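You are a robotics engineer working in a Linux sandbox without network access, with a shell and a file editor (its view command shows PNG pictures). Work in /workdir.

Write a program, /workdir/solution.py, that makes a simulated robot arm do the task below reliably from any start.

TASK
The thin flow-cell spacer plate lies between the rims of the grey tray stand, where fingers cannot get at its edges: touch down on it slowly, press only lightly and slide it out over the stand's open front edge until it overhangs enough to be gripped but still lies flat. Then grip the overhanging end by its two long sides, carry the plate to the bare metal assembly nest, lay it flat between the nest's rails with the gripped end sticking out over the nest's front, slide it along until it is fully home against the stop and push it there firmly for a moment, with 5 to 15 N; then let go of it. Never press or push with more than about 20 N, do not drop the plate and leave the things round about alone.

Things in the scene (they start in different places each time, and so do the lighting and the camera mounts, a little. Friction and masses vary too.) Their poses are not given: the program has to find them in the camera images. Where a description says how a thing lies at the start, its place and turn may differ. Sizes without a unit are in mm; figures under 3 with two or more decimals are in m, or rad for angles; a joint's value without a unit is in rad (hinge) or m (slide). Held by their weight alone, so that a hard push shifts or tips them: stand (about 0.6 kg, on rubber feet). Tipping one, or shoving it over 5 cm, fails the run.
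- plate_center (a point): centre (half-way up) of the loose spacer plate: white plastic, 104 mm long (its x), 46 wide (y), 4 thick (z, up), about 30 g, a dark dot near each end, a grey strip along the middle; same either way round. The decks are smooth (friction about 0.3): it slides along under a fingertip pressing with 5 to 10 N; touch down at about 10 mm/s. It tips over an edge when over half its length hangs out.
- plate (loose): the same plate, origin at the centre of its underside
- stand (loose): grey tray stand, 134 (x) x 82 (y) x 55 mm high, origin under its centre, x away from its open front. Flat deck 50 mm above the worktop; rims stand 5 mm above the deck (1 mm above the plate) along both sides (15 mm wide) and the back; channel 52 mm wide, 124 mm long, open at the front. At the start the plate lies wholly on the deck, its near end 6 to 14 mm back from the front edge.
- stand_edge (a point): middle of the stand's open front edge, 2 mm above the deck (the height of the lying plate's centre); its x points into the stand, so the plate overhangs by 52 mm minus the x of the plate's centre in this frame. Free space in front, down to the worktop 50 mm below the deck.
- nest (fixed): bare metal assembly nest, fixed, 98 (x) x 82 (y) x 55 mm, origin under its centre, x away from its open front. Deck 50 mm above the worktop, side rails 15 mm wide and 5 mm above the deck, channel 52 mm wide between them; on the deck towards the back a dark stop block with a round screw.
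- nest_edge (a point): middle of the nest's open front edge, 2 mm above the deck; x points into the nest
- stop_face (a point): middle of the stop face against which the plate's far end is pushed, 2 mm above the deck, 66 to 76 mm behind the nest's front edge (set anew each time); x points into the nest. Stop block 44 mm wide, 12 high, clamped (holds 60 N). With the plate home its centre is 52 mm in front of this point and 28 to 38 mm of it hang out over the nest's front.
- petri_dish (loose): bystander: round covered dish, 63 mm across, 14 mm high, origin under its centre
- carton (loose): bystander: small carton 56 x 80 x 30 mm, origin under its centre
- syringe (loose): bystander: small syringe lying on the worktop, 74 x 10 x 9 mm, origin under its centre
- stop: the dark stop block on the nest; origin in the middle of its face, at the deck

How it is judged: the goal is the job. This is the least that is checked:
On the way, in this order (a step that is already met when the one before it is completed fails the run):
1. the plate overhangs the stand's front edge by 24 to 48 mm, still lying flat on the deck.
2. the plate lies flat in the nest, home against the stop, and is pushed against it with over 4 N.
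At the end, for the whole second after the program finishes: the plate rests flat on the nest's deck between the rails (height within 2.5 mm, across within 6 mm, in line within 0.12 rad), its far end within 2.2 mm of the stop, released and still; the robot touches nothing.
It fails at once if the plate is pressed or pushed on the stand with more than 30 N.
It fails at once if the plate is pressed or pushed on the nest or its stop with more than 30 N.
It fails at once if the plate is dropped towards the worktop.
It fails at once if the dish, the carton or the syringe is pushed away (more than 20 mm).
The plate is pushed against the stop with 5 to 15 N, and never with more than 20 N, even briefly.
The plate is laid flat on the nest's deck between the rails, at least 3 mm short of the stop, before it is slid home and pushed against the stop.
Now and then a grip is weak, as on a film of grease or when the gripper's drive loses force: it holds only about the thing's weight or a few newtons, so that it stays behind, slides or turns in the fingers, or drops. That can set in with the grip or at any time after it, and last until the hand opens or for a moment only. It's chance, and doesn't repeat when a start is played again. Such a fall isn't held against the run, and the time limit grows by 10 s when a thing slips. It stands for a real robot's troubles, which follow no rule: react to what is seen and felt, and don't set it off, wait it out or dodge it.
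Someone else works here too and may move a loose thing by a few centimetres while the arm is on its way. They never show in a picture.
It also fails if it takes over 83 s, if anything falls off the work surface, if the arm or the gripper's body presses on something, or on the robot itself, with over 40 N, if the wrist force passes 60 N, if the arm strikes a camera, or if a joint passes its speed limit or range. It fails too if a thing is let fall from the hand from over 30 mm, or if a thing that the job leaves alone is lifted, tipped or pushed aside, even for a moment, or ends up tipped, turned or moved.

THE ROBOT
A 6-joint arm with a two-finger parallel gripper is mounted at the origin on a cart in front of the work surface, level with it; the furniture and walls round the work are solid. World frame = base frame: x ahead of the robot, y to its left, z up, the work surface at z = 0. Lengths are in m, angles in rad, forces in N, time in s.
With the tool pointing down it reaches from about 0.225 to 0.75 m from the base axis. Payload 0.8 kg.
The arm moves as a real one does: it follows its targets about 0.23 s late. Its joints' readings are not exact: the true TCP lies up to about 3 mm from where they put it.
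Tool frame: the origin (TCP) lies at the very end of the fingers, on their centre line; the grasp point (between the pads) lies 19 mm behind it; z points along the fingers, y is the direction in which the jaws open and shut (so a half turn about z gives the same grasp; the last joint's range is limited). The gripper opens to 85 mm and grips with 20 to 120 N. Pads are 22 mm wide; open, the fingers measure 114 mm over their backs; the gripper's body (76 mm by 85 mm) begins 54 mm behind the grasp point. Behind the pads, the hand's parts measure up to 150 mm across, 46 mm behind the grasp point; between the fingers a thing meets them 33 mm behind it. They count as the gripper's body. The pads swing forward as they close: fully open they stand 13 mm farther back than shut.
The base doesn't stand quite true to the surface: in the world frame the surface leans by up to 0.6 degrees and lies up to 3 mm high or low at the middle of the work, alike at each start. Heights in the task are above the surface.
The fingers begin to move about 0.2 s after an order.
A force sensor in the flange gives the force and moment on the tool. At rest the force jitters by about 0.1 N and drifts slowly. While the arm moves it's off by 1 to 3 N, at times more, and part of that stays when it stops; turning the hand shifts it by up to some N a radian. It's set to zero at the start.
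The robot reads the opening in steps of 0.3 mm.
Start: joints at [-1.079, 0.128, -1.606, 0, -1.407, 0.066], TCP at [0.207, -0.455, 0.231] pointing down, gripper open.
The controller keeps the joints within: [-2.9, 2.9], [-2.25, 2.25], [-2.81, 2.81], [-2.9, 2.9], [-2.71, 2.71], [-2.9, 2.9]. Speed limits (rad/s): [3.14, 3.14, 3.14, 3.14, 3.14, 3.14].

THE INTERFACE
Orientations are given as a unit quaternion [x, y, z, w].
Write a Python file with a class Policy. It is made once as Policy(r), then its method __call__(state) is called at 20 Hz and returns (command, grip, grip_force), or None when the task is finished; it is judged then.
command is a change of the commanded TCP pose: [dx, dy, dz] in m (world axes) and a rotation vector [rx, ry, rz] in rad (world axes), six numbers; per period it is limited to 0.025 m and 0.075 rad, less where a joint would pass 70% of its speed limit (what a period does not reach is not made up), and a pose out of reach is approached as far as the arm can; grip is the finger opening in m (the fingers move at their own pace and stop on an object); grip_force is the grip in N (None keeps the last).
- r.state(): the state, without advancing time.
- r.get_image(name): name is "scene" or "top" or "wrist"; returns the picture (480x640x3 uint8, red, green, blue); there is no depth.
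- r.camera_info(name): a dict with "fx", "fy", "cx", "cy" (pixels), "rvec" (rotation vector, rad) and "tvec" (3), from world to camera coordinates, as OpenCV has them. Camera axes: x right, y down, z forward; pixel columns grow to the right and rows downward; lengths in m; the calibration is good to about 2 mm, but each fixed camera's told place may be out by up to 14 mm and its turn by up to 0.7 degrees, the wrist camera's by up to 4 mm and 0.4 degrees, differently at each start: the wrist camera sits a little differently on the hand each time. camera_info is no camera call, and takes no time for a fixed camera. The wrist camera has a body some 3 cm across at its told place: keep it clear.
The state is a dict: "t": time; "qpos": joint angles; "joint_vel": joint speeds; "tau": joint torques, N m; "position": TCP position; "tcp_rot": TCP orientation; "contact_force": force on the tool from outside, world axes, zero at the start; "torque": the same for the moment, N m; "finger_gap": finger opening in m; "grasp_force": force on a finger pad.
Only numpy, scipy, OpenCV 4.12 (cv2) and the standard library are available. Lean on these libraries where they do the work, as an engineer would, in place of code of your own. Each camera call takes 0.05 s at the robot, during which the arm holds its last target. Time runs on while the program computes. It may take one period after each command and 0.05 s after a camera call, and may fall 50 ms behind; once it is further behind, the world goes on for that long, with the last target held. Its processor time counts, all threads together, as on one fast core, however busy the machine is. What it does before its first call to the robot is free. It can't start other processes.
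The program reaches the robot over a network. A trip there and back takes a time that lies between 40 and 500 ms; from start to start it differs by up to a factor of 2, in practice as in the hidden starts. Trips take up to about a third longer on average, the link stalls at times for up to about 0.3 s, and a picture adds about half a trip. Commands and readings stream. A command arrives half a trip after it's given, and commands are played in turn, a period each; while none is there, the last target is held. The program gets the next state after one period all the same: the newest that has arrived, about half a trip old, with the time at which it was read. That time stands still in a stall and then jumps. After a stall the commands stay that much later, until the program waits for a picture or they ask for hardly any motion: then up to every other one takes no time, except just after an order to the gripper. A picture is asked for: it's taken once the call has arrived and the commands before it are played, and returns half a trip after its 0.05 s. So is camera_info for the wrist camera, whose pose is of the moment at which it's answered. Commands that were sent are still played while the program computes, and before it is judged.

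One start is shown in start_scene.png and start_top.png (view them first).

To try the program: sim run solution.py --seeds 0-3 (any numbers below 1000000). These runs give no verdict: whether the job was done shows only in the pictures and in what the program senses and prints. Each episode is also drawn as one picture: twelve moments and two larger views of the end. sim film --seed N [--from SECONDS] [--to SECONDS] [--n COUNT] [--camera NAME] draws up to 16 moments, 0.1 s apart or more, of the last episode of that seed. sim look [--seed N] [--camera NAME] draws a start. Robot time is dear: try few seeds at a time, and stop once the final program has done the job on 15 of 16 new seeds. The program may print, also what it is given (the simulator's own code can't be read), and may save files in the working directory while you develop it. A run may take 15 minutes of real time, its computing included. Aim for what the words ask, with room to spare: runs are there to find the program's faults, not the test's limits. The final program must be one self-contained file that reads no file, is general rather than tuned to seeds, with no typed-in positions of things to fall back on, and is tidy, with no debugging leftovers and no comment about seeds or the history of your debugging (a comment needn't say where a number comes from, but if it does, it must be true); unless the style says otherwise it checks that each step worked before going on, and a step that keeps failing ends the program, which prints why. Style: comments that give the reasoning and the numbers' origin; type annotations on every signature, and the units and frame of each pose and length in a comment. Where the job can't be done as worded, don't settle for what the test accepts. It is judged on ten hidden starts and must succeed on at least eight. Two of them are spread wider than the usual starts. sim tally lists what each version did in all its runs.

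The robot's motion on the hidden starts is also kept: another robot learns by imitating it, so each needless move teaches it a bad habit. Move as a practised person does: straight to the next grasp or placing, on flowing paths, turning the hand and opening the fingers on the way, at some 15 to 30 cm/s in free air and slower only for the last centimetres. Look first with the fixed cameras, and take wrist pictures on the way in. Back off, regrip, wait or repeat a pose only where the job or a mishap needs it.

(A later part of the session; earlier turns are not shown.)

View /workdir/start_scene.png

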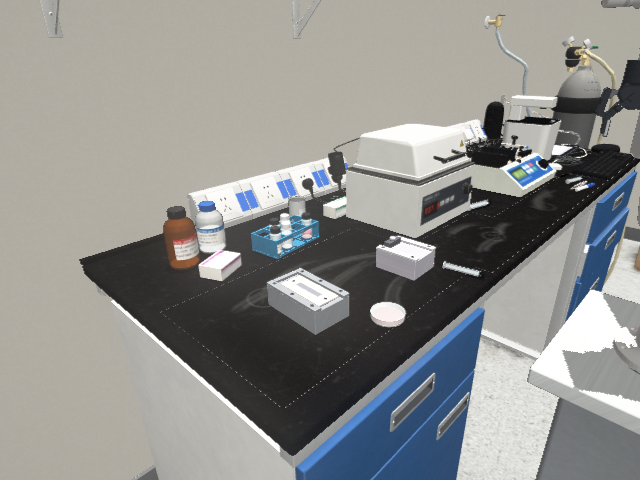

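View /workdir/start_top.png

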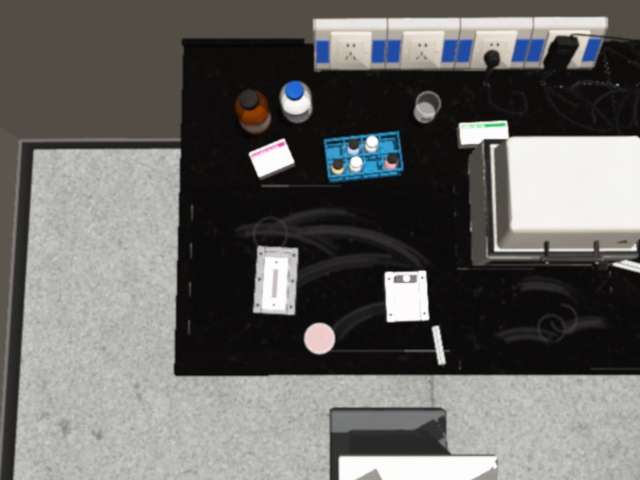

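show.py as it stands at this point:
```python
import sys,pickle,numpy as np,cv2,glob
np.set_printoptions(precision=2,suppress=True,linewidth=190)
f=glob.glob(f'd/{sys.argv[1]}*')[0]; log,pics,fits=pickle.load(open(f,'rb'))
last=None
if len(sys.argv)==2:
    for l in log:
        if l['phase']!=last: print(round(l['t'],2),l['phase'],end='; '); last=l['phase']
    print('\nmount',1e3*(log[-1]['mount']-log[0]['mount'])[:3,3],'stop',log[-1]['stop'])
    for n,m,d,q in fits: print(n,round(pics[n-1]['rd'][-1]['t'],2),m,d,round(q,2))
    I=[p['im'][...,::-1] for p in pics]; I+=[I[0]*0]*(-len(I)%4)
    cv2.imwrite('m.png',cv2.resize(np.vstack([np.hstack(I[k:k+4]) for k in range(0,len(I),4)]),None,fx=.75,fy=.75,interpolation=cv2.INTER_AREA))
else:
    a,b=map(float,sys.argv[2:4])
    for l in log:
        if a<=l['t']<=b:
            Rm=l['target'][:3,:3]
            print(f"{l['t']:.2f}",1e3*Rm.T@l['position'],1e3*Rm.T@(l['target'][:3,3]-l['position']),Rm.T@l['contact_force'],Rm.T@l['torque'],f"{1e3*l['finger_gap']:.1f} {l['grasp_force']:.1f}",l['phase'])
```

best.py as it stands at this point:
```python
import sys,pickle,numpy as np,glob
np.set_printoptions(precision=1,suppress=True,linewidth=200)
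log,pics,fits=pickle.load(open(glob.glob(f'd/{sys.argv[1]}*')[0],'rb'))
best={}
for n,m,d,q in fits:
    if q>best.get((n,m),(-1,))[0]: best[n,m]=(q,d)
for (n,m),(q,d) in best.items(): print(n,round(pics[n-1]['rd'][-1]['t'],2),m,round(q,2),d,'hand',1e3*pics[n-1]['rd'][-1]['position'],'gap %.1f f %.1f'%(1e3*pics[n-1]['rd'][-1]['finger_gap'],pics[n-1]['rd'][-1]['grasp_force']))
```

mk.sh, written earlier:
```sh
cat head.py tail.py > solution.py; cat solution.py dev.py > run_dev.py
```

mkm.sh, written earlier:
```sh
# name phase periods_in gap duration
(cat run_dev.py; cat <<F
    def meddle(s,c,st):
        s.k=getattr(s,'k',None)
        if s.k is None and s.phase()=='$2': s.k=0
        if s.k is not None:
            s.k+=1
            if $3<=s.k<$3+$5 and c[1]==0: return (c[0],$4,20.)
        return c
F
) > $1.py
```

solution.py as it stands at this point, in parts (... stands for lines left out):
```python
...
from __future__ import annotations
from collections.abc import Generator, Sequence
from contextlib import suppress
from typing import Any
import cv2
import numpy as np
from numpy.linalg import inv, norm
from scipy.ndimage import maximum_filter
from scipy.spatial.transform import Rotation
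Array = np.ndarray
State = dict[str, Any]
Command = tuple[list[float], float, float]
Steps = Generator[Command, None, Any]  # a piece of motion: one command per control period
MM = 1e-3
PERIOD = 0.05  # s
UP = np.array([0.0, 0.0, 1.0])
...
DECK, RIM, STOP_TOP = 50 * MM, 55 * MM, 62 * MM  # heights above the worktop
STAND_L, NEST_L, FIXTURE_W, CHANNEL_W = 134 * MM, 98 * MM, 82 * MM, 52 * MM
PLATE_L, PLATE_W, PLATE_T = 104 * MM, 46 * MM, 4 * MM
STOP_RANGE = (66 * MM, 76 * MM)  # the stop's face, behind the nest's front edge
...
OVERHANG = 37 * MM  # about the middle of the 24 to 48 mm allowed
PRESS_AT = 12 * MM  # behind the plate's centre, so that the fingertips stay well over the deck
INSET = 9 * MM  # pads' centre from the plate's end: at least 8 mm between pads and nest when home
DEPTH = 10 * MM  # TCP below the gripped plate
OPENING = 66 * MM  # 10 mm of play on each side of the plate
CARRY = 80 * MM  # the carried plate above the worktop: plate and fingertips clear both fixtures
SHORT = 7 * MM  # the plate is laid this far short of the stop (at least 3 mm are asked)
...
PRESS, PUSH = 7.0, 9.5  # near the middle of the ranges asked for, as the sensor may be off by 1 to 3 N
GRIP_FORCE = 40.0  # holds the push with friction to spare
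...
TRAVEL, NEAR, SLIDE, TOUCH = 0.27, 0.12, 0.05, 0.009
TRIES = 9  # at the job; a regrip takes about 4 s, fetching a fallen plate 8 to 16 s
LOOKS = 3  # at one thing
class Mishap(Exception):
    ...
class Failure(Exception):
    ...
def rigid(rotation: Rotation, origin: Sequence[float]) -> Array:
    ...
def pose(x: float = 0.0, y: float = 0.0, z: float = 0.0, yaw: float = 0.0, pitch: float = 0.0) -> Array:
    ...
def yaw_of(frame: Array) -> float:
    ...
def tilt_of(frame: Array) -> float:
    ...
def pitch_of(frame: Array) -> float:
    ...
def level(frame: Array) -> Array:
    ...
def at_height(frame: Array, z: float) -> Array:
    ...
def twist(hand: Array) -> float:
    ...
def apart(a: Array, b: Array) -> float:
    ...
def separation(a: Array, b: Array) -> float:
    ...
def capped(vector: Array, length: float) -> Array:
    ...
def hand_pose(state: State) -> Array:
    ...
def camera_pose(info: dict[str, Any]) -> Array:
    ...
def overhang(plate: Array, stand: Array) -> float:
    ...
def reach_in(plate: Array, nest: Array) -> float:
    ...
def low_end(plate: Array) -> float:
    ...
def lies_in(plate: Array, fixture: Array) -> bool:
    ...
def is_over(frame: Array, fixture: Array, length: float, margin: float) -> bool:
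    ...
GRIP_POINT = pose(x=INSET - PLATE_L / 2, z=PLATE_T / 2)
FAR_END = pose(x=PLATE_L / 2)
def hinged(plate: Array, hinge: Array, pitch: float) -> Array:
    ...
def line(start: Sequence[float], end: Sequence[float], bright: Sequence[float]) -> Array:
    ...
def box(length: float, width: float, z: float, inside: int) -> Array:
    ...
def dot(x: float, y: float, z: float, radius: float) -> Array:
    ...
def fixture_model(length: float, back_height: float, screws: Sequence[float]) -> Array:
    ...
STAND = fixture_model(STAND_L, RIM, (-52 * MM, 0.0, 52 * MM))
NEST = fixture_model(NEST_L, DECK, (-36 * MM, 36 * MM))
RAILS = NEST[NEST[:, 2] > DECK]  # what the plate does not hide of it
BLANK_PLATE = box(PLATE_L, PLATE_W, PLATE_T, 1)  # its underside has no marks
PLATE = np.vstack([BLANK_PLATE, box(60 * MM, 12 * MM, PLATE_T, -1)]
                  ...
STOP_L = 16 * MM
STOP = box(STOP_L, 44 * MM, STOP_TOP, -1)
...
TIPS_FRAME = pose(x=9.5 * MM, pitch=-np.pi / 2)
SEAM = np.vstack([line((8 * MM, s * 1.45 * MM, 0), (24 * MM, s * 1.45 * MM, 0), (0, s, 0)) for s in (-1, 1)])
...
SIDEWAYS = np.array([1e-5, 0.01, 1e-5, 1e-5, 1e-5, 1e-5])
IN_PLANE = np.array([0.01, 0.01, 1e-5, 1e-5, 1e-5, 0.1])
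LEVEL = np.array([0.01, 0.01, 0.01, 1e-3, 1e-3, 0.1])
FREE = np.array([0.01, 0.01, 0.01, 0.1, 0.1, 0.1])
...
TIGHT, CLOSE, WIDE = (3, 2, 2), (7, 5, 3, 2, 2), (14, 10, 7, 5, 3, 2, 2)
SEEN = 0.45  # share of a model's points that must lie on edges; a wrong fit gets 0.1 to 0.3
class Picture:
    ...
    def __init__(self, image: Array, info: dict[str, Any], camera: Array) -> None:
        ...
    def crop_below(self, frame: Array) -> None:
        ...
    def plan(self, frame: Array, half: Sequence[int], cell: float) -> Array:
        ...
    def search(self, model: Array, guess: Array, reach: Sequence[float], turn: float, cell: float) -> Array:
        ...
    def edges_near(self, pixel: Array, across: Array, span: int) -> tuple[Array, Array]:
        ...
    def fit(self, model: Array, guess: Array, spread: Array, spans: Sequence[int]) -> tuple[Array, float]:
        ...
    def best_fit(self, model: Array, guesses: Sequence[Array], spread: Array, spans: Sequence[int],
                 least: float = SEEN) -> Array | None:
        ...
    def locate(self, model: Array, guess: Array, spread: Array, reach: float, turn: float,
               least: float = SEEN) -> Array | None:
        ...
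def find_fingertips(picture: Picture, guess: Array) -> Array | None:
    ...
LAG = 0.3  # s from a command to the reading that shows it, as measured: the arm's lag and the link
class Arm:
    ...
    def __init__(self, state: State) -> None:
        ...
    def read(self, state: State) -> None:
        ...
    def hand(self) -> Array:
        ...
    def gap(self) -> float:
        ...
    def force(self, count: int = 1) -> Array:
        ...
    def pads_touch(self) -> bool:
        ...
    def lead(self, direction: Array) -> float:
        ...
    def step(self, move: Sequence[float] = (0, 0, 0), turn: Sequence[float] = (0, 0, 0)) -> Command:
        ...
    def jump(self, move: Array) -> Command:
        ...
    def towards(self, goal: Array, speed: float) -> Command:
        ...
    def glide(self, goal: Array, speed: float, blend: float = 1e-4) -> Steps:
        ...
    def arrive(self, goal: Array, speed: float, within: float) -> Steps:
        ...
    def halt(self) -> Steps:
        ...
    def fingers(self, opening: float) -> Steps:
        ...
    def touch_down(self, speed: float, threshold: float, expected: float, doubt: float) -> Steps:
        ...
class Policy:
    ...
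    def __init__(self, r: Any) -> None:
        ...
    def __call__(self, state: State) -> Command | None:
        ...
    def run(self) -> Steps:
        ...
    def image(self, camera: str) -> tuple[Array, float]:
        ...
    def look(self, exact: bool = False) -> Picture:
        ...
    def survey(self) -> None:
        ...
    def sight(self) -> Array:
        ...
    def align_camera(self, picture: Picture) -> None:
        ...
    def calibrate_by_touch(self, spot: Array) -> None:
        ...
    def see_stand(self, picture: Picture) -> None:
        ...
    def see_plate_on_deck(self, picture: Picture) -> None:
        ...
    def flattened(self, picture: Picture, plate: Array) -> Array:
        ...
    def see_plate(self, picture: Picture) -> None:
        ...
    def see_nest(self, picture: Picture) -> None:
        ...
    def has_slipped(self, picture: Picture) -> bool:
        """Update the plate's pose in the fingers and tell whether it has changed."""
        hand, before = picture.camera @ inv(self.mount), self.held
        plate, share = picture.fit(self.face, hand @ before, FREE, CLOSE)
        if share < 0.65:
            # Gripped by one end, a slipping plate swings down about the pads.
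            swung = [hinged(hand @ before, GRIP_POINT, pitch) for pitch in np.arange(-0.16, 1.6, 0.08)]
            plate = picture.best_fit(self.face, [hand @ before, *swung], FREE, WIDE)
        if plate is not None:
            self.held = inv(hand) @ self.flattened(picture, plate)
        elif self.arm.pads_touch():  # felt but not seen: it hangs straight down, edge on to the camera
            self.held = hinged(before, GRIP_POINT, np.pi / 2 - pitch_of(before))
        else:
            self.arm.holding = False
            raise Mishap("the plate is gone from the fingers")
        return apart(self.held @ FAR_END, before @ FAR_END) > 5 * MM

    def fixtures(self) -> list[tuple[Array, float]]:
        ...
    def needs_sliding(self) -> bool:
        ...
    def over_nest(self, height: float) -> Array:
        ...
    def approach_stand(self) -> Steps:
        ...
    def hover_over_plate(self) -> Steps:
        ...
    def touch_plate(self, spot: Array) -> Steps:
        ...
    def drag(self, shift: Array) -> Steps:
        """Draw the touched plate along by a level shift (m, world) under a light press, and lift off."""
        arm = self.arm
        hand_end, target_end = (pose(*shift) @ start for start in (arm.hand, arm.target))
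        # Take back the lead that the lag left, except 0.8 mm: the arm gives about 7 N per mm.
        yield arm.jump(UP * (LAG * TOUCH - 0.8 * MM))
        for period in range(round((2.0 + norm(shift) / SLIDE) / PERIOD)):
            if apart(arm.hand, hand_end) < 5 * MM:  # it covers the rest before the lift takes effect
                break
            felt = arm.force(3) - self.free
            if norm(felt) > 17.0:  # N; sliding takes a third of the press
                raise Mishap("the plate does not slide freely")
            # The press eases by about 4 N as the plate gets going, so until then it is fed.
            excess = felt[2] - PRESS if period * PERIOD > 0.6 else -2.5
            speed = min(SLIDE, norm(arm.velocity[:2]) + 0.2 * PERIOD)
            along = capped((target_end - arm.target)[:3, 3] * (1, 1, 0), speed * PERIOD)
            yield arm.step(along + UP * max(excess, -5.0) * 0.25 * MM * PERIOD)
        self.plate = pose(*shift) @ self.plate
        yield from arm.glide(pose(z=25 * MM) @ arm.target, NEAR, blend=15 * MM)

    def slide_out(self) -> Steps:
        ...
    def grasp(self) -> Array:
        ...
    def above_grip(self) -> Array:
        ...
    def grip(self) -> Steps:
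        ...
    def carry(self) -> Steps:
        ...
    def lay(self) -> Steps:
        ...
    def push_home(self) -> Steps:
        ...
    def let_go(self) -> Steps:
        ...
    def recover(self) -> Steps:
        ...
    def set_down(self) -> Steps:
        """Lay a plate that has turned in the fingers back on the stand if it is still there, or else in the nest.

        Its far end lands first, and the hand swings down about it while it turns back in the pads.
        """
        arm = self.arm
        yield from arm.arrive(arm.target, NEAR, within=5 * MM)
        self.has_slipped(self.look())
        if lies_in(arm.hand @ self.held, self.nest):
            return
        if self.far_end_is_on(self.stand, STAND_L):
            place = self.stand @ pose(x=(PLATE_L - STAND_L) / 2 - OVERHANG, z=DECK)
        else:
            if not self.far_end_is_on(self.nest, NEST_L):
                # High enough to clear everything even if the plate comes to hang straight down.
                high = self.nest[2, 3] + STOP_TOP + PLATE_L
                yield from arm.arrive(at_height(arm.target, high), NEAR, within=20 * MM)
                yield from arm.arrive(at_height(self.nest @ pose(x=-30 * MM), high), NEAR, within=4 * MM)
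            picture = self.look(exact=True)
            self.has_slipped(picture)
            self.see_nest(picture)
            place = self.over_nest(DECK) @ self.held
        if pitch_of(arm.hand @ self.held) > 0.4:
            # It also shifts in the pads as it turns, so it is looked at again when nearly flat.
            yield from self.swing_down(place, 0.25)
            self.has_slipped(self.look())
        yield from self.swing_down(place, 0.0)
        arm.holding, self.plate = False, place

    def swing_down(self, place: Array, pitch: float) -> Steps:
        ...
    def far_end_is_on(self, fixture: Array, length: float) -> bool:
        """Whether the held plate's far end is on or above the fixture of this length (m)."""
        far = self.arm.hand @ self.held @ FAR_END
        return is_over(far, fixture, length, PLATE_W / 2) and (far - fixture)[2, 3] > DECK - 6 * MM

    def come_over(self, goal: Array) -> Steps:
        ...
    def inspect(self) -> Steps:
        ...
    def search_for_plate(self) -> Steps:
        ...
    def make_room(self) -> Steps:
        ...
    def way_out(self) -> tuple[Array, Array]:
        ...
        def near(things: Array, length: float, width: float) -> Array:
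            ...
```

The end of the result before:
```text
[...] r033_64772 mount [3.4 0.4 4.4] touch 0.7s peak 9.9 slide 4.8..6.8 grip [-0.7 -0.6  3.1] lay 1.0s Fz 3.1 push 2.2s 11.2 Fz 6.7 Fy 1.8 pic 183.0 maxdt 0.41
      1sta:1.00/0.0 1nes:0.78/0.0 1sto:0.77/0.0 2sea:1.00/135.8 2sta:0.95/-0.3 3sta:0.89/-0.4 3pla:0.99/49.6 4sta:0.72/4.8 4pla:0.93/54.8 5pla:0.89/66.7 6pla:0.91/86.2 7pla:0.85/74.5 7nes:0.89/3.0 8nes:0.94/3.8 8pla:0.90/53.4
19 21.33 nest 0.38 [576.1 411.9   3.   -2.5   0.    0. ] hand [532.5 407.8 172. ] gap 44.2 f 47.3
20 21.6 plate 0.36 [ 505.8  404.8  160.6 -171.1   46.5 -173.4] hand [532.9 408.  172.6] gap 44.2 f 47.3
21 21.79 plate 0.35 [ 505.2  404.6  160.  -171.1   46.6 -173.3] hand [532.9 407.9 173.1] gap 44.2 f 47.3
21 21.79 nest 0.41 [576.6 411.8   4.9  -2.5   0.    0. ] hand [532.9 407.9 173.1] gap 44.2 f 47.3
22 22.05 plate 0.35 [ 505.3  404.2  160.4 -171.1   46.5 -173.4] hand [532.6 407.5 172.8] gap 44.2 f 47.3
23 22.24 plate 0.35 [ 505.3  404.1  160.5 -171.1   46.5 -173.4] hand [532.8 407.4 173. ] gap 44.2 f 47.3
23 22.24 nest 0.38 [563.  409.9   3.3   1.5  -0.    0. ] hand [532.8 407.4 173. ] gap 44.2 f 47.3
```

```bash
cd /workdir; python3 show.py r028 | head -1; python3 best.py r028 | sed -n 9,18p; python3 show.py r028 15 19.2; python3 -c "
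import cv2
cv2.imwrite('m.png',cv2.imread('m.png')[360:1080])"
```

View /workdir/m.png

```text
0.03 approach_stand/glide; 2.37 approach_stand/arrive; 3.17 slide_out/hover_over_plate/arrive; 4.13 slide_out/touch_plate/glide; 4.42 slide_out/touch_plate/touch_down; 5.47 slide_out/drag; 6.92 slide_out/drag/glide; 7.07 slide_out/arrive; 7.77 grip/arrive; 8.47 grip/fingers; 9.03 carry/arrive; 9.43 carry/glide; 10.95 recover/halt; 11.31 recover/set_down/arrive; 13.99 recover/set_down/swing_down/arrive; 14.57 recover/set_down/swing_down/glide; 16.38 recover/set_down/swing_down/arrive; 17.39 recover/halt; 17.49 recover/set_down/arrive; 19.34 recover/halt; 21.93 ; 
4 7.92 plate 0.93 [529.7  -7.9  54.1 -12.5  -0.4  -0.4] hand [489.4   0.3  77.3] gap 66.0 f 0.0
5 9.55 plate 0.9 [529.2  -8.2  70.9 -12.3   0.   -0.6] hand [488.1   1.2  68.3] gap 44.4 f 40.8
6 11.08 plate 0.91 [500.5 296.9  48.7   0.9  59.8  -0.7] hand [480.4 316.9  77. ] gap 46.0 f 1.2
7 11.74 plate 0.82 [500.6 318.   49.7  -1.9  59.5  -2.4] hand [480.9 317.8  77.8] gap 44.2 f 40.7
8 14.12 plate 0.7 [545.6 401.7 142.   -1.9  59.7  -3.5] hand [526.4 403.4 171.1] gap 44.2 f 40.7
8 14.12 nest 0.81 [563.4 410.    4.2   1.4  -0.    0. ] hand [526.4 403.4 171.1] gap 44.2 f 40.7
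9 17.02 plate 0.35 [ 460.6  403.3   50.7 -169.8   49.9 -173. ] hand [488. 408.  73.] gap 44.2 f 43.3
10 17.62 plate 0.35 [ 468.   405.4   56.2 -170.3   45.8 -172.9] hand [497.1 409.4  69.2] gap 44.2 f 47.6
11 19.48 plate 0.36 [ 513.2  393.5  141.1 -160.9   61.3 -156.7] hand [532.2 409.  170.8] gap 44.2 f 47.3
11 19.48 nest 0.38 [577.7 412.2   4.5  -2.6   0.   -0. ] hand [532.2 409.  170.8] gap 44.2 f 47.3
15.03 [546.89 391.14 140.2 ] [ -7.28   0.01 -15.36] [-0.54  0.8  -0.35] [-0.01 -0.   -0.01] 44.2 40.7 recover/set_down/swing_down/glide
15.07 [546.88 391.08 138.81] [ -9.19   0.1  -15.56] [-0.2  0.2  0.1] [-0.01  0.02 -0.  ] 44.2 40.7 recover/set_down/swing_down/glide
15.12 [546.91 391.11 137.33] [-11.15   0.08 -15.68] [ 0.48  0.49 -0.53] [ 0.01 -0.01  0.01] 44.2 40.7 recover/set_down/swing_down/glide
15.18 [546.77 390.98 135.59] [-12.92   0.23 -15.54] [-0.92  0.95 -0.73] [ 0.02 -0.    0.01] 44.2 40.7 recover/set_down/swing_down/glide
15.22 [546.23 390.64 133.49] [-14.31   0.59 -15.04] [-1.2   0.3   0.17] [ 0.01 -0.02  0.01] 44.2 40.7 recover/set_down/swing_down/glide
15.28 [545.18 390.33 131.07] [-15.18   0.91 -14.21] [-0.46  0.29 -0.32] [ 0.01  0.   -0.  ] 44.2 40.7 recover/set_down/swing_down/glide
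15.32 [543.77 390.26 128.95] [-15.55   1.01 -13.86] [-0.38  0.16 -0.49] [ 0.16 -0.04  0.03] 44.2 40.7 recover/set_down/swing_down/glide
15.38 [542.28 390.39 127.3 ] [-15.83   0.89 -13.97] [-0.22  0.56  0.08] [ 0.08 -0.02  0.  ] 44.2 40.7 recover/set_down/swing_down/glide
15.43 [540.56 390.42 125.87] [-15.89   0.88 -14.3 ] [-0.83  0.2   0.77] [0.03 0.03 0.  ] 44.2 40.9 recover/set_down/swing_down/glide
15.47 [538.86 390.52 124.76] [-15.96   0.79 -14.95] [-0.97 -0.05  1.66] [-0.1  -0.05 -0.03] 44.2 41.1 recover/set_down/swing_down/glide
15.53 [537.32 390.6  123.75] [-16.     0.73 -15.87] [-0.43 -0.28  3.56] [-0.21 -0.09 -0.04] 44.2 41.3 recover/set_down/swing_down/glide
15.57 [535.76 390.65 122.72] [-16.02   0.7  -16.78] [-1.01 -1.38  4.83] [-0.29 -0.09 -0.06] 44.2 41.5 recover/set_down/swing_down/glide
15.62 [533.95 390.67 121.45] [-15.79   0.69 -17.45] [-1.12 -1.24  5.49] [-0.31  0.04 -0.06] 44.2 41.7 recover/set_down/swing_down/glide
15.68 [532.04 390.72 119.96] [-15.46   0.66 -17.9 ] [-1.85 -0.8   7.18] [-0.29  0.12 -0.07] 44.2 41.9 recover/set_down/swing_down/glide
15.72 [530.15 390.84 118.29] [-14.94   0.55 -18.32] [-2.17 -1.12  5.87] [-0.26  0.12 -0.06] 44.2 42.1 recover/set_down/swing_down/glide
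15.78 [528.34 390.97 116.6 ] [-14.5    0.44 -18.73] [-1.93 -0.96  5.71] [-0.22  0.14 -0.05] 44.2 42.3 recover/set_down/swing_down/glide
15.82 [526.51 391.1  114.85] [-14.03   0.32 -19.06] [-2.44 -0.66  6.13] [-0.23  0.15 -0.03] 44.2 42.4 recover/set_down/swing_down/glide
15.88 [524.73 391.21 112.98] [-13.62   0.22 -19.29] [-2.48  0.24  5.99] [-0.2   0.15 -0.06] 44.2 42.7 recover/set_down/swing_down/glide
15.93 [523.09 391.31 111.06] [-13.34   0.13 -19.47] [-2.07 -0.67  4.98] [-0.15  0.03 -0.03] 44.2 42.8 recover/set_down/swing_down/glide
15.97 [521.47 391.41 109.09] [-12.82   0.04 -19.75] [-2.03 -0.64  4.7 ] [-0.11  0.02 -0.01] 44.2 43.1 recover/set_down/swing_down/glide
16.02 [519.88 391.4  107.1 ] [-12.31   0.06 -20.01] [-1.14  0.55  3.63] [-0.12 -0.   -0.04] 44.2 43.3 recover/set_down/swing_down/glide
16.07 [518.33 391.41 105.08] [-11.85   0.06 -20.24] [-1.89  0.88  4.36] [-0.15  0.01 -0.05] 44.2 43.6 recover/set_down/swing_down/glide
16.12 [516.82 391.4  102.9 ] [-11.42   0.08 -20.31] [-1.83  0.01  4.8 ] [-0.12 -0.01 -0.01] 44.2 43.7 recover/set_down/swing_down/glide
16.18 [515.36 391.38 100.65] [-10.8    0.11 -20.42] [-1.72  0.16  4.69] [-0.03 -0.03 -0.01] 44.2 43.9 recover/set_down/swing_down/glide
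16.23 [513.9  391.38  98.35] [-10.18   0.12 -20.47] [-1.69  0.38  3.65] [-0.1  -0.03 -0.03] 44.2 44.0 recover/set_down/swing_down/glide
16.27 [512.47 391.31  95.99] [ -9.59   0.2  -20.47] [-2.59  0.15  3.79] [-0.08 -0.08 -0.02] 44.2 44.1 recover/set_down/swing_down/glide
16.32 [511.12 391.25  93.67] [ -9.08   0.27 -20.5 ] [-1.84  0.39  4.22] [-0.07 -0.08 -0.01] 44.2 44.2 recover/set_down/swing_down/glide
16.38 [509.85 391.15  91.36] [ -8.52   0.37 -20.17] [-2.13  0.35  4.21] [-0.08 -0.07 -0.03] 44.2 44.2 recover/set_down/swing_down/arrive
16.43 [508.67 391.08  89.05] [ -7.34   0.45 -17.86] [-1.78 -0.04  3.79] [-0.08 -0.07 -0.01] 44.2 44.2 recover/set_down/swing_down/arrive
16.48 [507.57 391.06  86.75] [ -6.24   0.46 -15.56] [-1.74  0.09  3.6 ] [-0.08 -0.07 -0.02] 44.2 44.2 recover/set_down/swing_down/arrive
16.52 [506.54 391.04  84.48] [ -5.21   0.49 -13.29] [-0.89 -0.22  3.38] [-0.12 -0.12 -0.03] 44.2 44.1 recover/set_down/swing_down/arrive
16.57 [505.62 391.07  82.35] [ -4.28   0.46 -11.17] [-0.94 -0.3   3.49] [-0.16 -0.14 -0.03] 44.2 44.0 recover/set_down/swing_down/arrive
16.62 [504.74 391.1   80.28] [-3.41  0.42 -9.09] [-0.78  0.28  2.48] [-0.07 -0.12 -0.02] 44.2 43.9 recover/set_down/swing_down/arrive
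16.68 [503.95 391.13  78.34] [-2.61  0.4  -7.15] [-0.83 -0.11  2.82] [-0.16 -0.17 -0.05] 44.2 43.8 recover/set_down/swing_down/arrive
16.73 [503.24 391.13  76.57] [-1.9   0.4  -5.38] [-1.15  0.2   3.  ] [-0.05 -0.13  0.  ] 44.2 43.6 recover/set_down/swing_down/arrive
16.77 [502.68 391.12  75.14] [-1.35  0.4  -3.95] [-1.33  0.62  3.08] [-0.01 -0.13  0.01] 44.2 43.5 recover/set_down/swing_down/arrive
16.82 [502.25 391.09  74.05] [-0.91  0.43 -2.86] [-1.85  0.12  3.14] [-0.12 -0.2  -0.03] 44.2 43.4 recover/set_down/swing_down/arrive
16.88 [502.13 391.13  72.52] [ 2.33  0.35 -2.14] [-1.68 -0.03  2.44] [-0.13 -0.14 -0.05] 44.2 43.3 recover/set_down/swing_down/arrive
17.14 [501.71 391.18  71.22] [ 8.75  0.24 -0.78] [-0.98 -0.16  2.75] [-0.11 -0.16 -0.03] 44.2 43.2 recover/set_down/swing_down/arrive
17.19 [501.69 391.17  71.12] [14.78  0.2  -0.61] [-1.2   0.13  2.75] [-0.09 -0.11 -0.02] 44.2 43.2 recover/set_down/swing_down/arrive
17.24 [501.66 391.14  70.96] [20.8   0.17 -0.39] [-1.75  0.2   2.99] [-0.07 -0.05 -0.02] 44.2 43.2 recover/set_down/swing_down/arrive
17.29 [501.97 391.37  70.59] [26.49 -0.12  0.05] [-2.41 -0.15  2.79] [-0.1  -0.02 -0.03] 44.2 43.2 recover/set_down/swing_down/arrive
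17.34 [503.72 391.79  70.48] [30.74 -0.59  0.22] [-2.83 -0.09  1.84] [-0.05 -0.05 -0.02] 44.2 43.2 recover/set_down/swing_down/arrive
17.39 [505.66 391.92  70.44] [13.8  -0.35  0.13] [-16.51   0.54   5.45] [-0.12  2.43  0.04] 44.2 43.8 recover/halt
17.44 [506.14 391.95  69.87] [-0.48 -0.03  0.57] [-20.99  -0.35   7.39] [-0.44  3.32 -0.2 ] 44.2 44.5 recover/halt
17.49 [508.23 392.1   69.11] [-2.56 -0.18  4.33] [-22.84  -2.17   8.23] [-0.47  3.75 -0.09] 44.2 46.9 recover/set_down/arrive
17.74 [510.86 392.04  69.16] [-5.17 -0.12 10.28] [-0.59  0.29 -0.01] [-0.01 -0.16  0.02] 44.2 47.3 recover/set_down/arrive
17.79 [509.87 391.86  69.69] [-4.17  0.06 15.75] [-0.21  0.37 -0.52] [-0.   -0.07 -0.01] 44.2 47.3 recover/set_down/arrive
17.84 [508.52 391.42  70.06] [-2.8   0.5  21.38] [-0.79  0.23 -1.25] [-0.01 -0.02 -0.01] 44.2 47.3 recover/set_down/arrive
17.89 [507.67 391.29  70.9 ] [-1.94  0.64 26.54] [-0.85  0.43 -1.42] [-0.    0.02  0.01] 44.2 47.3 recover/set_down/arrive
17.94 [507.11 391.25  72.89] [-1.36  0.67 30.55] [-0.68 -0.08 -1.37] [ 0.02 -0.    0.01] 44.2 47.3 recover/set_down/arrive
17.99 [506.29 390.9   75.93] [-0.52  1.02 33.51] [-0.63  0.09 -1.02] [-0.01  0.01  0.  ] 44.2 47.3 recover/set_down/arrive
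18.04 [505.79 390.66  80.06] [-0.01  1.27 35.38] [ 0.18  0.58 -2.25] [-0.02  0.01 -0.  ] 44.2 47.3 recover/set_down/arrive
18.09 [505.78 390.81  85.2 ] [ 0.02  1.11 36.24] [-0.64  0.28 -1.92] [-0.01 -0.01 -0.  ] 44.2 47.3 recover/set_down/arrive
18.14 [505.97 391.09  90.92] [-0.15  0.83 36.52] [ 0.08  0.31 -1.86] [ 0.   -0.01 -0.  ] 44.2 47.3 recover/set_down/arrive
18.19 [506.12 391.32  96.81] [-0.28  0.6  36.63] [-0.48  0.23 -1.32] [ 0.01  0.   -0.  ] 44.2 47.3 recover/set_down/arrive
18.24 [506.17 391.53 102.75] [-0.32  0.39 36.69] [-1.35 -0.24 -1.31] [ 0.   -0.    0.01] 44.2 47.3 recover/set_down/arrive
18.29 [506.21 391.6  108.66] [-0.34  0.33 36.78] [-1.34  0.19 -0.65] [0.01 0.   0.  ] 44.2 47.3 recover/set_down/arrive
18.34 [506.2  391.68 114.47] [-0.32  0.24 36.96] [-1.03  0.68 -1.11] [ 0.01  0.01 -0.02] 44.2 47.3 recover/set_down/arrive
18.39 [506.21 391.7  120.15] [-0.31  0.22 37.29] [-0.34  0.37 -1.48] [-0.   -0.01  0.  ] 44.2 47.3 recover/set_down/arrive
18.44 [506.17 391.73 125.85] [-0.26  0.2  36.91] [ 0.09  0.63 -1.68] [-0.  0. -0.] 44.2 47.3 recover/set_down/arrive
18.49 [506.15 391.71 131.61] [-0.22  0.21 35.04] [-0.21  0.55 -1.66] [-0.   -0.01 -0.01] 44.2 47.3 recover/set_down/arrive
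18.54 [506.13 391.71 137.42] [-0.2   0.22 31.37] [-1.35 -0.34 -1.33] [ 0.01 -0.   -0.  ] 44.2 47.3 recover/set_down/arrive
18.59 [506.16 391.73 143.32] [-0.23  0.19 25.47] [ 0.13 -0.61 -0.94] [ 0.01  0.01 -0.  ] 44.2 47.3 recover/set_down/arrive
18.64 [502.03 396.59 150.58] [ 2.66  0.1  19.64] [-0.19  0.03 -1.14] [ 0.01  0.   -0.01] 44.2 47.3 recover/set_down/arrive
18.69 [502.07 396.64 155.94] [ 8.62 -0.03 14.27] [-0.61  0.33 -0.52] [-0.01 -0.   -0.01] 44.2 47.3 recover/set_down/arrive
18.74 [502.15 396.69 160.61] [14.53 -0.16  9.61] [-0.83  0.42 -0.17] [-0.    0.01 -0.01] 44.2 47.3 recover/set_down/arrive
18.79 [502.23 396.79 164.07] [20.45 -0.35  6.14] [-1.85  0.31 -1.16] [-0.   -0.    0.02] 44.2 47.3 recover/set_down/arrive
18.84 [502.65 397.02 166.66] [26.03 -0.67  3.55] [-0.97  0.47 -0.64] [-0.01  0.05  0.01] 44.2 47.3 recover/set_down/arrive
18.89 [504.28 397.18 168.76] [30.4  -0.93  1.46] [-1.62  0.51 -0.66] [-0.    0.05  0.01] 44.2 47.3 recover/set_down/arrive
18.94 [507.37 397.24 170.12] [31.93 -1.05  0.09] [-1.85  0.89 -0.56] [0.   0.03 0.01] 44.2 47.3 recover/set_down/arrive
18.99 [511.45 397.22 170.72] [30.98 -1.07 -0.5 ] [-1.05  0.74 -0.79] [-0.    0.02  0.01] 44.2 47.3 recover/set_down/arrive
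19.04 [516.2  397.09 170.86] [27.02 -0.95 -0.65] [ 0.09  0.2  -0.96] [ 0.01  0.02 -0.  ] 44.2 47.3 recover/set_down/arrive
19.09 [521.33 396.87 170.91] [21.89 -0.74 -0.7 ] [-0.81 -0.4  -1.17] [0.   0.01 0.  ] 44.2 47.3 recover/set_down/arrive
19.14 [526.49 396.68 170.94] [16.74 -0.55 -0.72] [-0.76  0.05 -0.76] [ 0.   -0.01  0.01] 44.2 47.3 recover/set_down/arrive
19.19 [531.23 396.49 170.89] [11.99 -0.36 -0.68] [-0.4   1.22 -1.09] [ 0.01 -0.02  0.01] 44.2 47.3 recover/set_down/arrive
Traceback (most recent call last):
  File "/workdir/show.py", line 9, in <module>
    for n,m,d,q in fits: print(n,round(pics[n-1]['rd'][-1]['t'],2),m,d,round(q,2))
                         ~~~~~^^^^^^^^^^^^^^^^^^^^^^^^^^^^^^^^^^^^^^^^^^^^^^^^^^^^
BrokenPipeError: [Errno 32] Broken pipe
```

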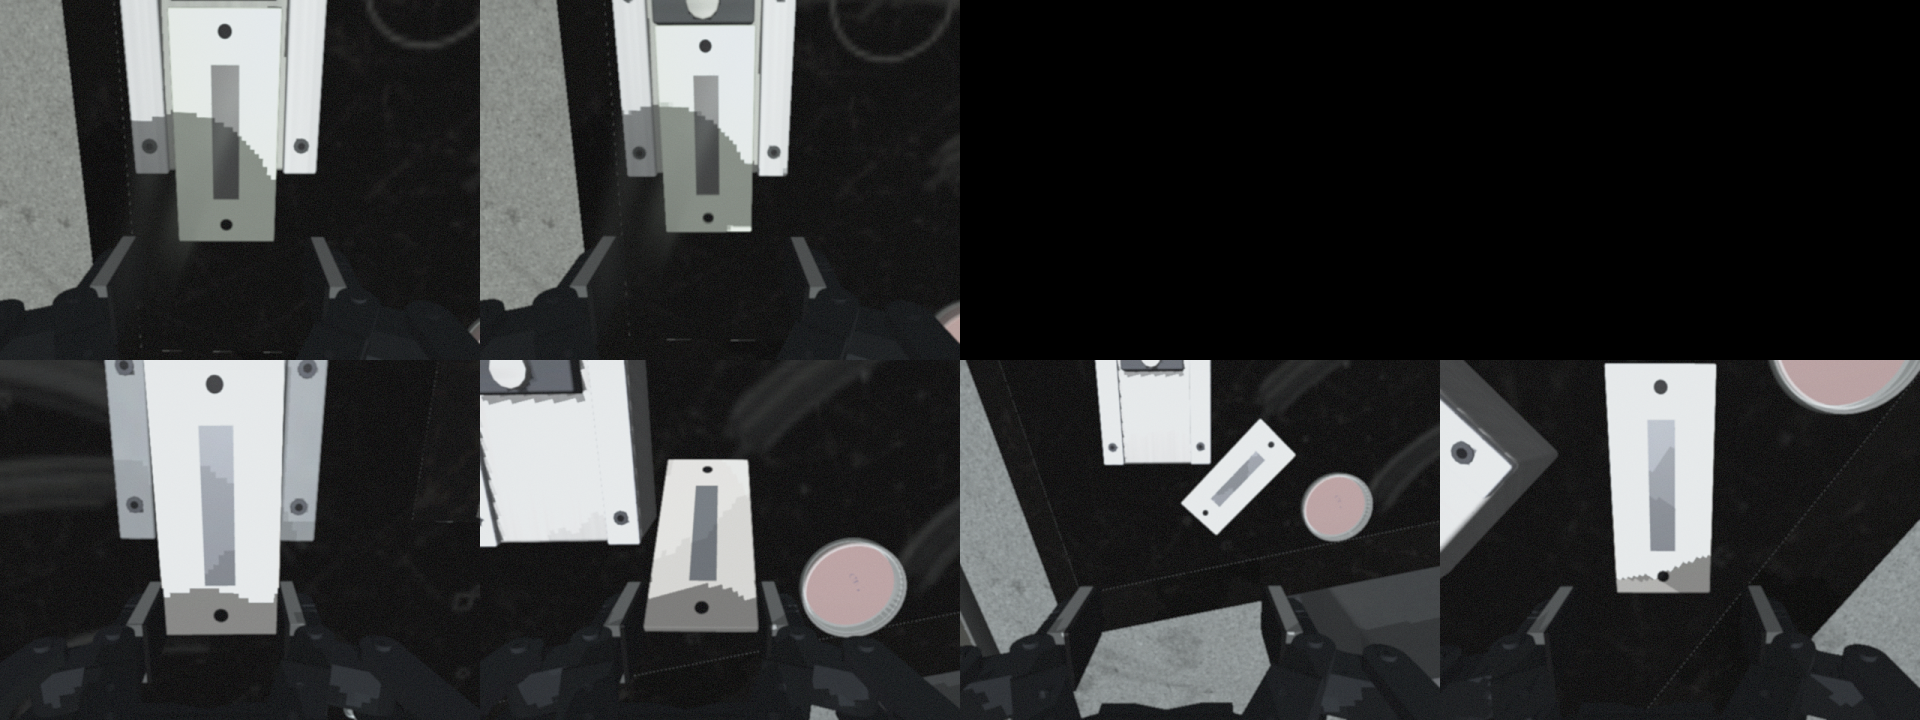

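```bash
cd /workdir; python3 - <<'E'
def sub(s,a,b):
    assert s.count(a)==1,(s.count(a),a); return s.replace(a,b)
t=open('tail.py').read()
a=t.index("            # Gripped by one end"); b=t.index("        return apart(self.held @ FAR_END")
t=t[:a]+'''            # Gripped by one end, a slipping plate turns about the pads, at most until it hangs down.
            turned = [hinged(hand @ before, GRIP_POINT, pitch - pitch_of(before))
                      for pitch in np.arange(-0.16, 1.7, 0.08)]
            plate = picture.best_fit(self.face, [hand @ before, *turned], FREE, WIDE)
        if plate is not None:
            self.held = inv(hand) @ self.flattened(picture, plate)
        elif not self.arm.pads_touch():  # if it is still felt, glare hides it
            self.arm.holding = False
            raise Mishap("the plate is gone from the fingers")
'''+t[b:]
t=sub(t,'''                yield from arm.arrive(at_height(self.nest @ pose(x=-30 * MM), high), NEAR, within=4 * MM)
''','''                # Stop beside the nest, where the plate does not hide it.
                side = np.copysign(FIXTURE_W, (inv(self.nest) @ arm.hand)[1, 3])
                yield from arm.arrive(at_height(self.nest @ pose(-40 * MM, side), high), NEAR, within=4 * MM)
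''')
t=sub(t,'''        return is_over(far, fixture, length, PLATE_W / 2) and (far - fixture)[2, 3] > DECK - 6 * MM''','''        return is_over(far, fixture, length, PLATE_W / 2) and DECK - 6 * MM < (far - fixture)[2, 3] < CARRY + 10 * MM''')
t=sub(t,"is on or above the fixture","is on or just above the fixture")
t=sub(t,"if period * PERIOD > 0.6 else -2.5","if period * PERIOD > 0.6 else -4.0")
open('tail.py','w').write(t)
E
sh mk.sh; awk 'length>120{print FILENAME": "FNR}' solution.py; sh mkm.sh m_swing carry/glide 4 0.04597 28; sh mkm.sh m_swing2 carry/glide 1 0.04597 70; sim run m_swing.py --seeds 19; sim run m_swing.py --seeds 36;  sim run m_swing2.py --seeds 37-38
```

```text
seed 19: ran (29.19 s, 0.72 s of it while the program computed)
  peaks (forces smoothed over 0.04 s; joint_speed as a share of its limit): {'wrist_N': 11.77, 'joint_speed': 0.22}
  printed:
    Try 1: the plate swung down in the fingers.
    Try 2: the plate slipped out of the fingers.
    The plate is home.
    d/r035_41089.pkl
seed 19 drawn, picture: /workdir/pics/film_36_19.png
1 run
seed 36: ran (26.17 s, 1.28 s of it while the program computed)
  peaks (forces smoothed over 0.04 s; joint_speed as a share of its limit): {'wrist_N': 12.23, 'joint_speed': 0.26}
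  printed:
    Try 1: the plate swung down in the fingers.
    Try 2: the plate slipped out of the fingers.
    Giving up: the plate is nowhere to be seen.
    d/r036_73675.pkl
seed 36 drawn, picture: /workdir/pics/film_37_36.png
1 run
seed 37: ran (37.75 s, 1.75 s of it while the program computed)
  peaks (forces smoothed over 0.04 s; joint_speed as a share of its limit): {'wrist_N': 14.66, 'joint_speed': 0.35}
  printed:
    Try 1: the plate swung down in the fingers.
    Try 2: the hand ran into something.
    Try 3: the hand ran into something.
    Try 4: the hand ran into something.
    Try 5: the hand ran into something.
    Try 6: the plate slipped out of the fingers.
    The plate has fallen on its face and will be laid with its marks down.
    The plate is home.
    d/r037_768.pkl
seed 38: ran (33.03 s, 0.79 s of it while the program computed)
  peaks (forces smoothed over 0.04 s; joint_speed as a share of its limit): {'wrist_N': 11.58, 'joint_speed': 0.29}
  printed:
    Try 1: the plate swung down in the fingers.
    Try 2: the plate slipped out of the fingers.
    The plate is home.
    d/r037_825.pkl
seed 37 drawn, picture: /workdir/pics/film_39_37.png
seed 38 drawn, picture: /workdir/pics/film_39_38.png
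2 run
```

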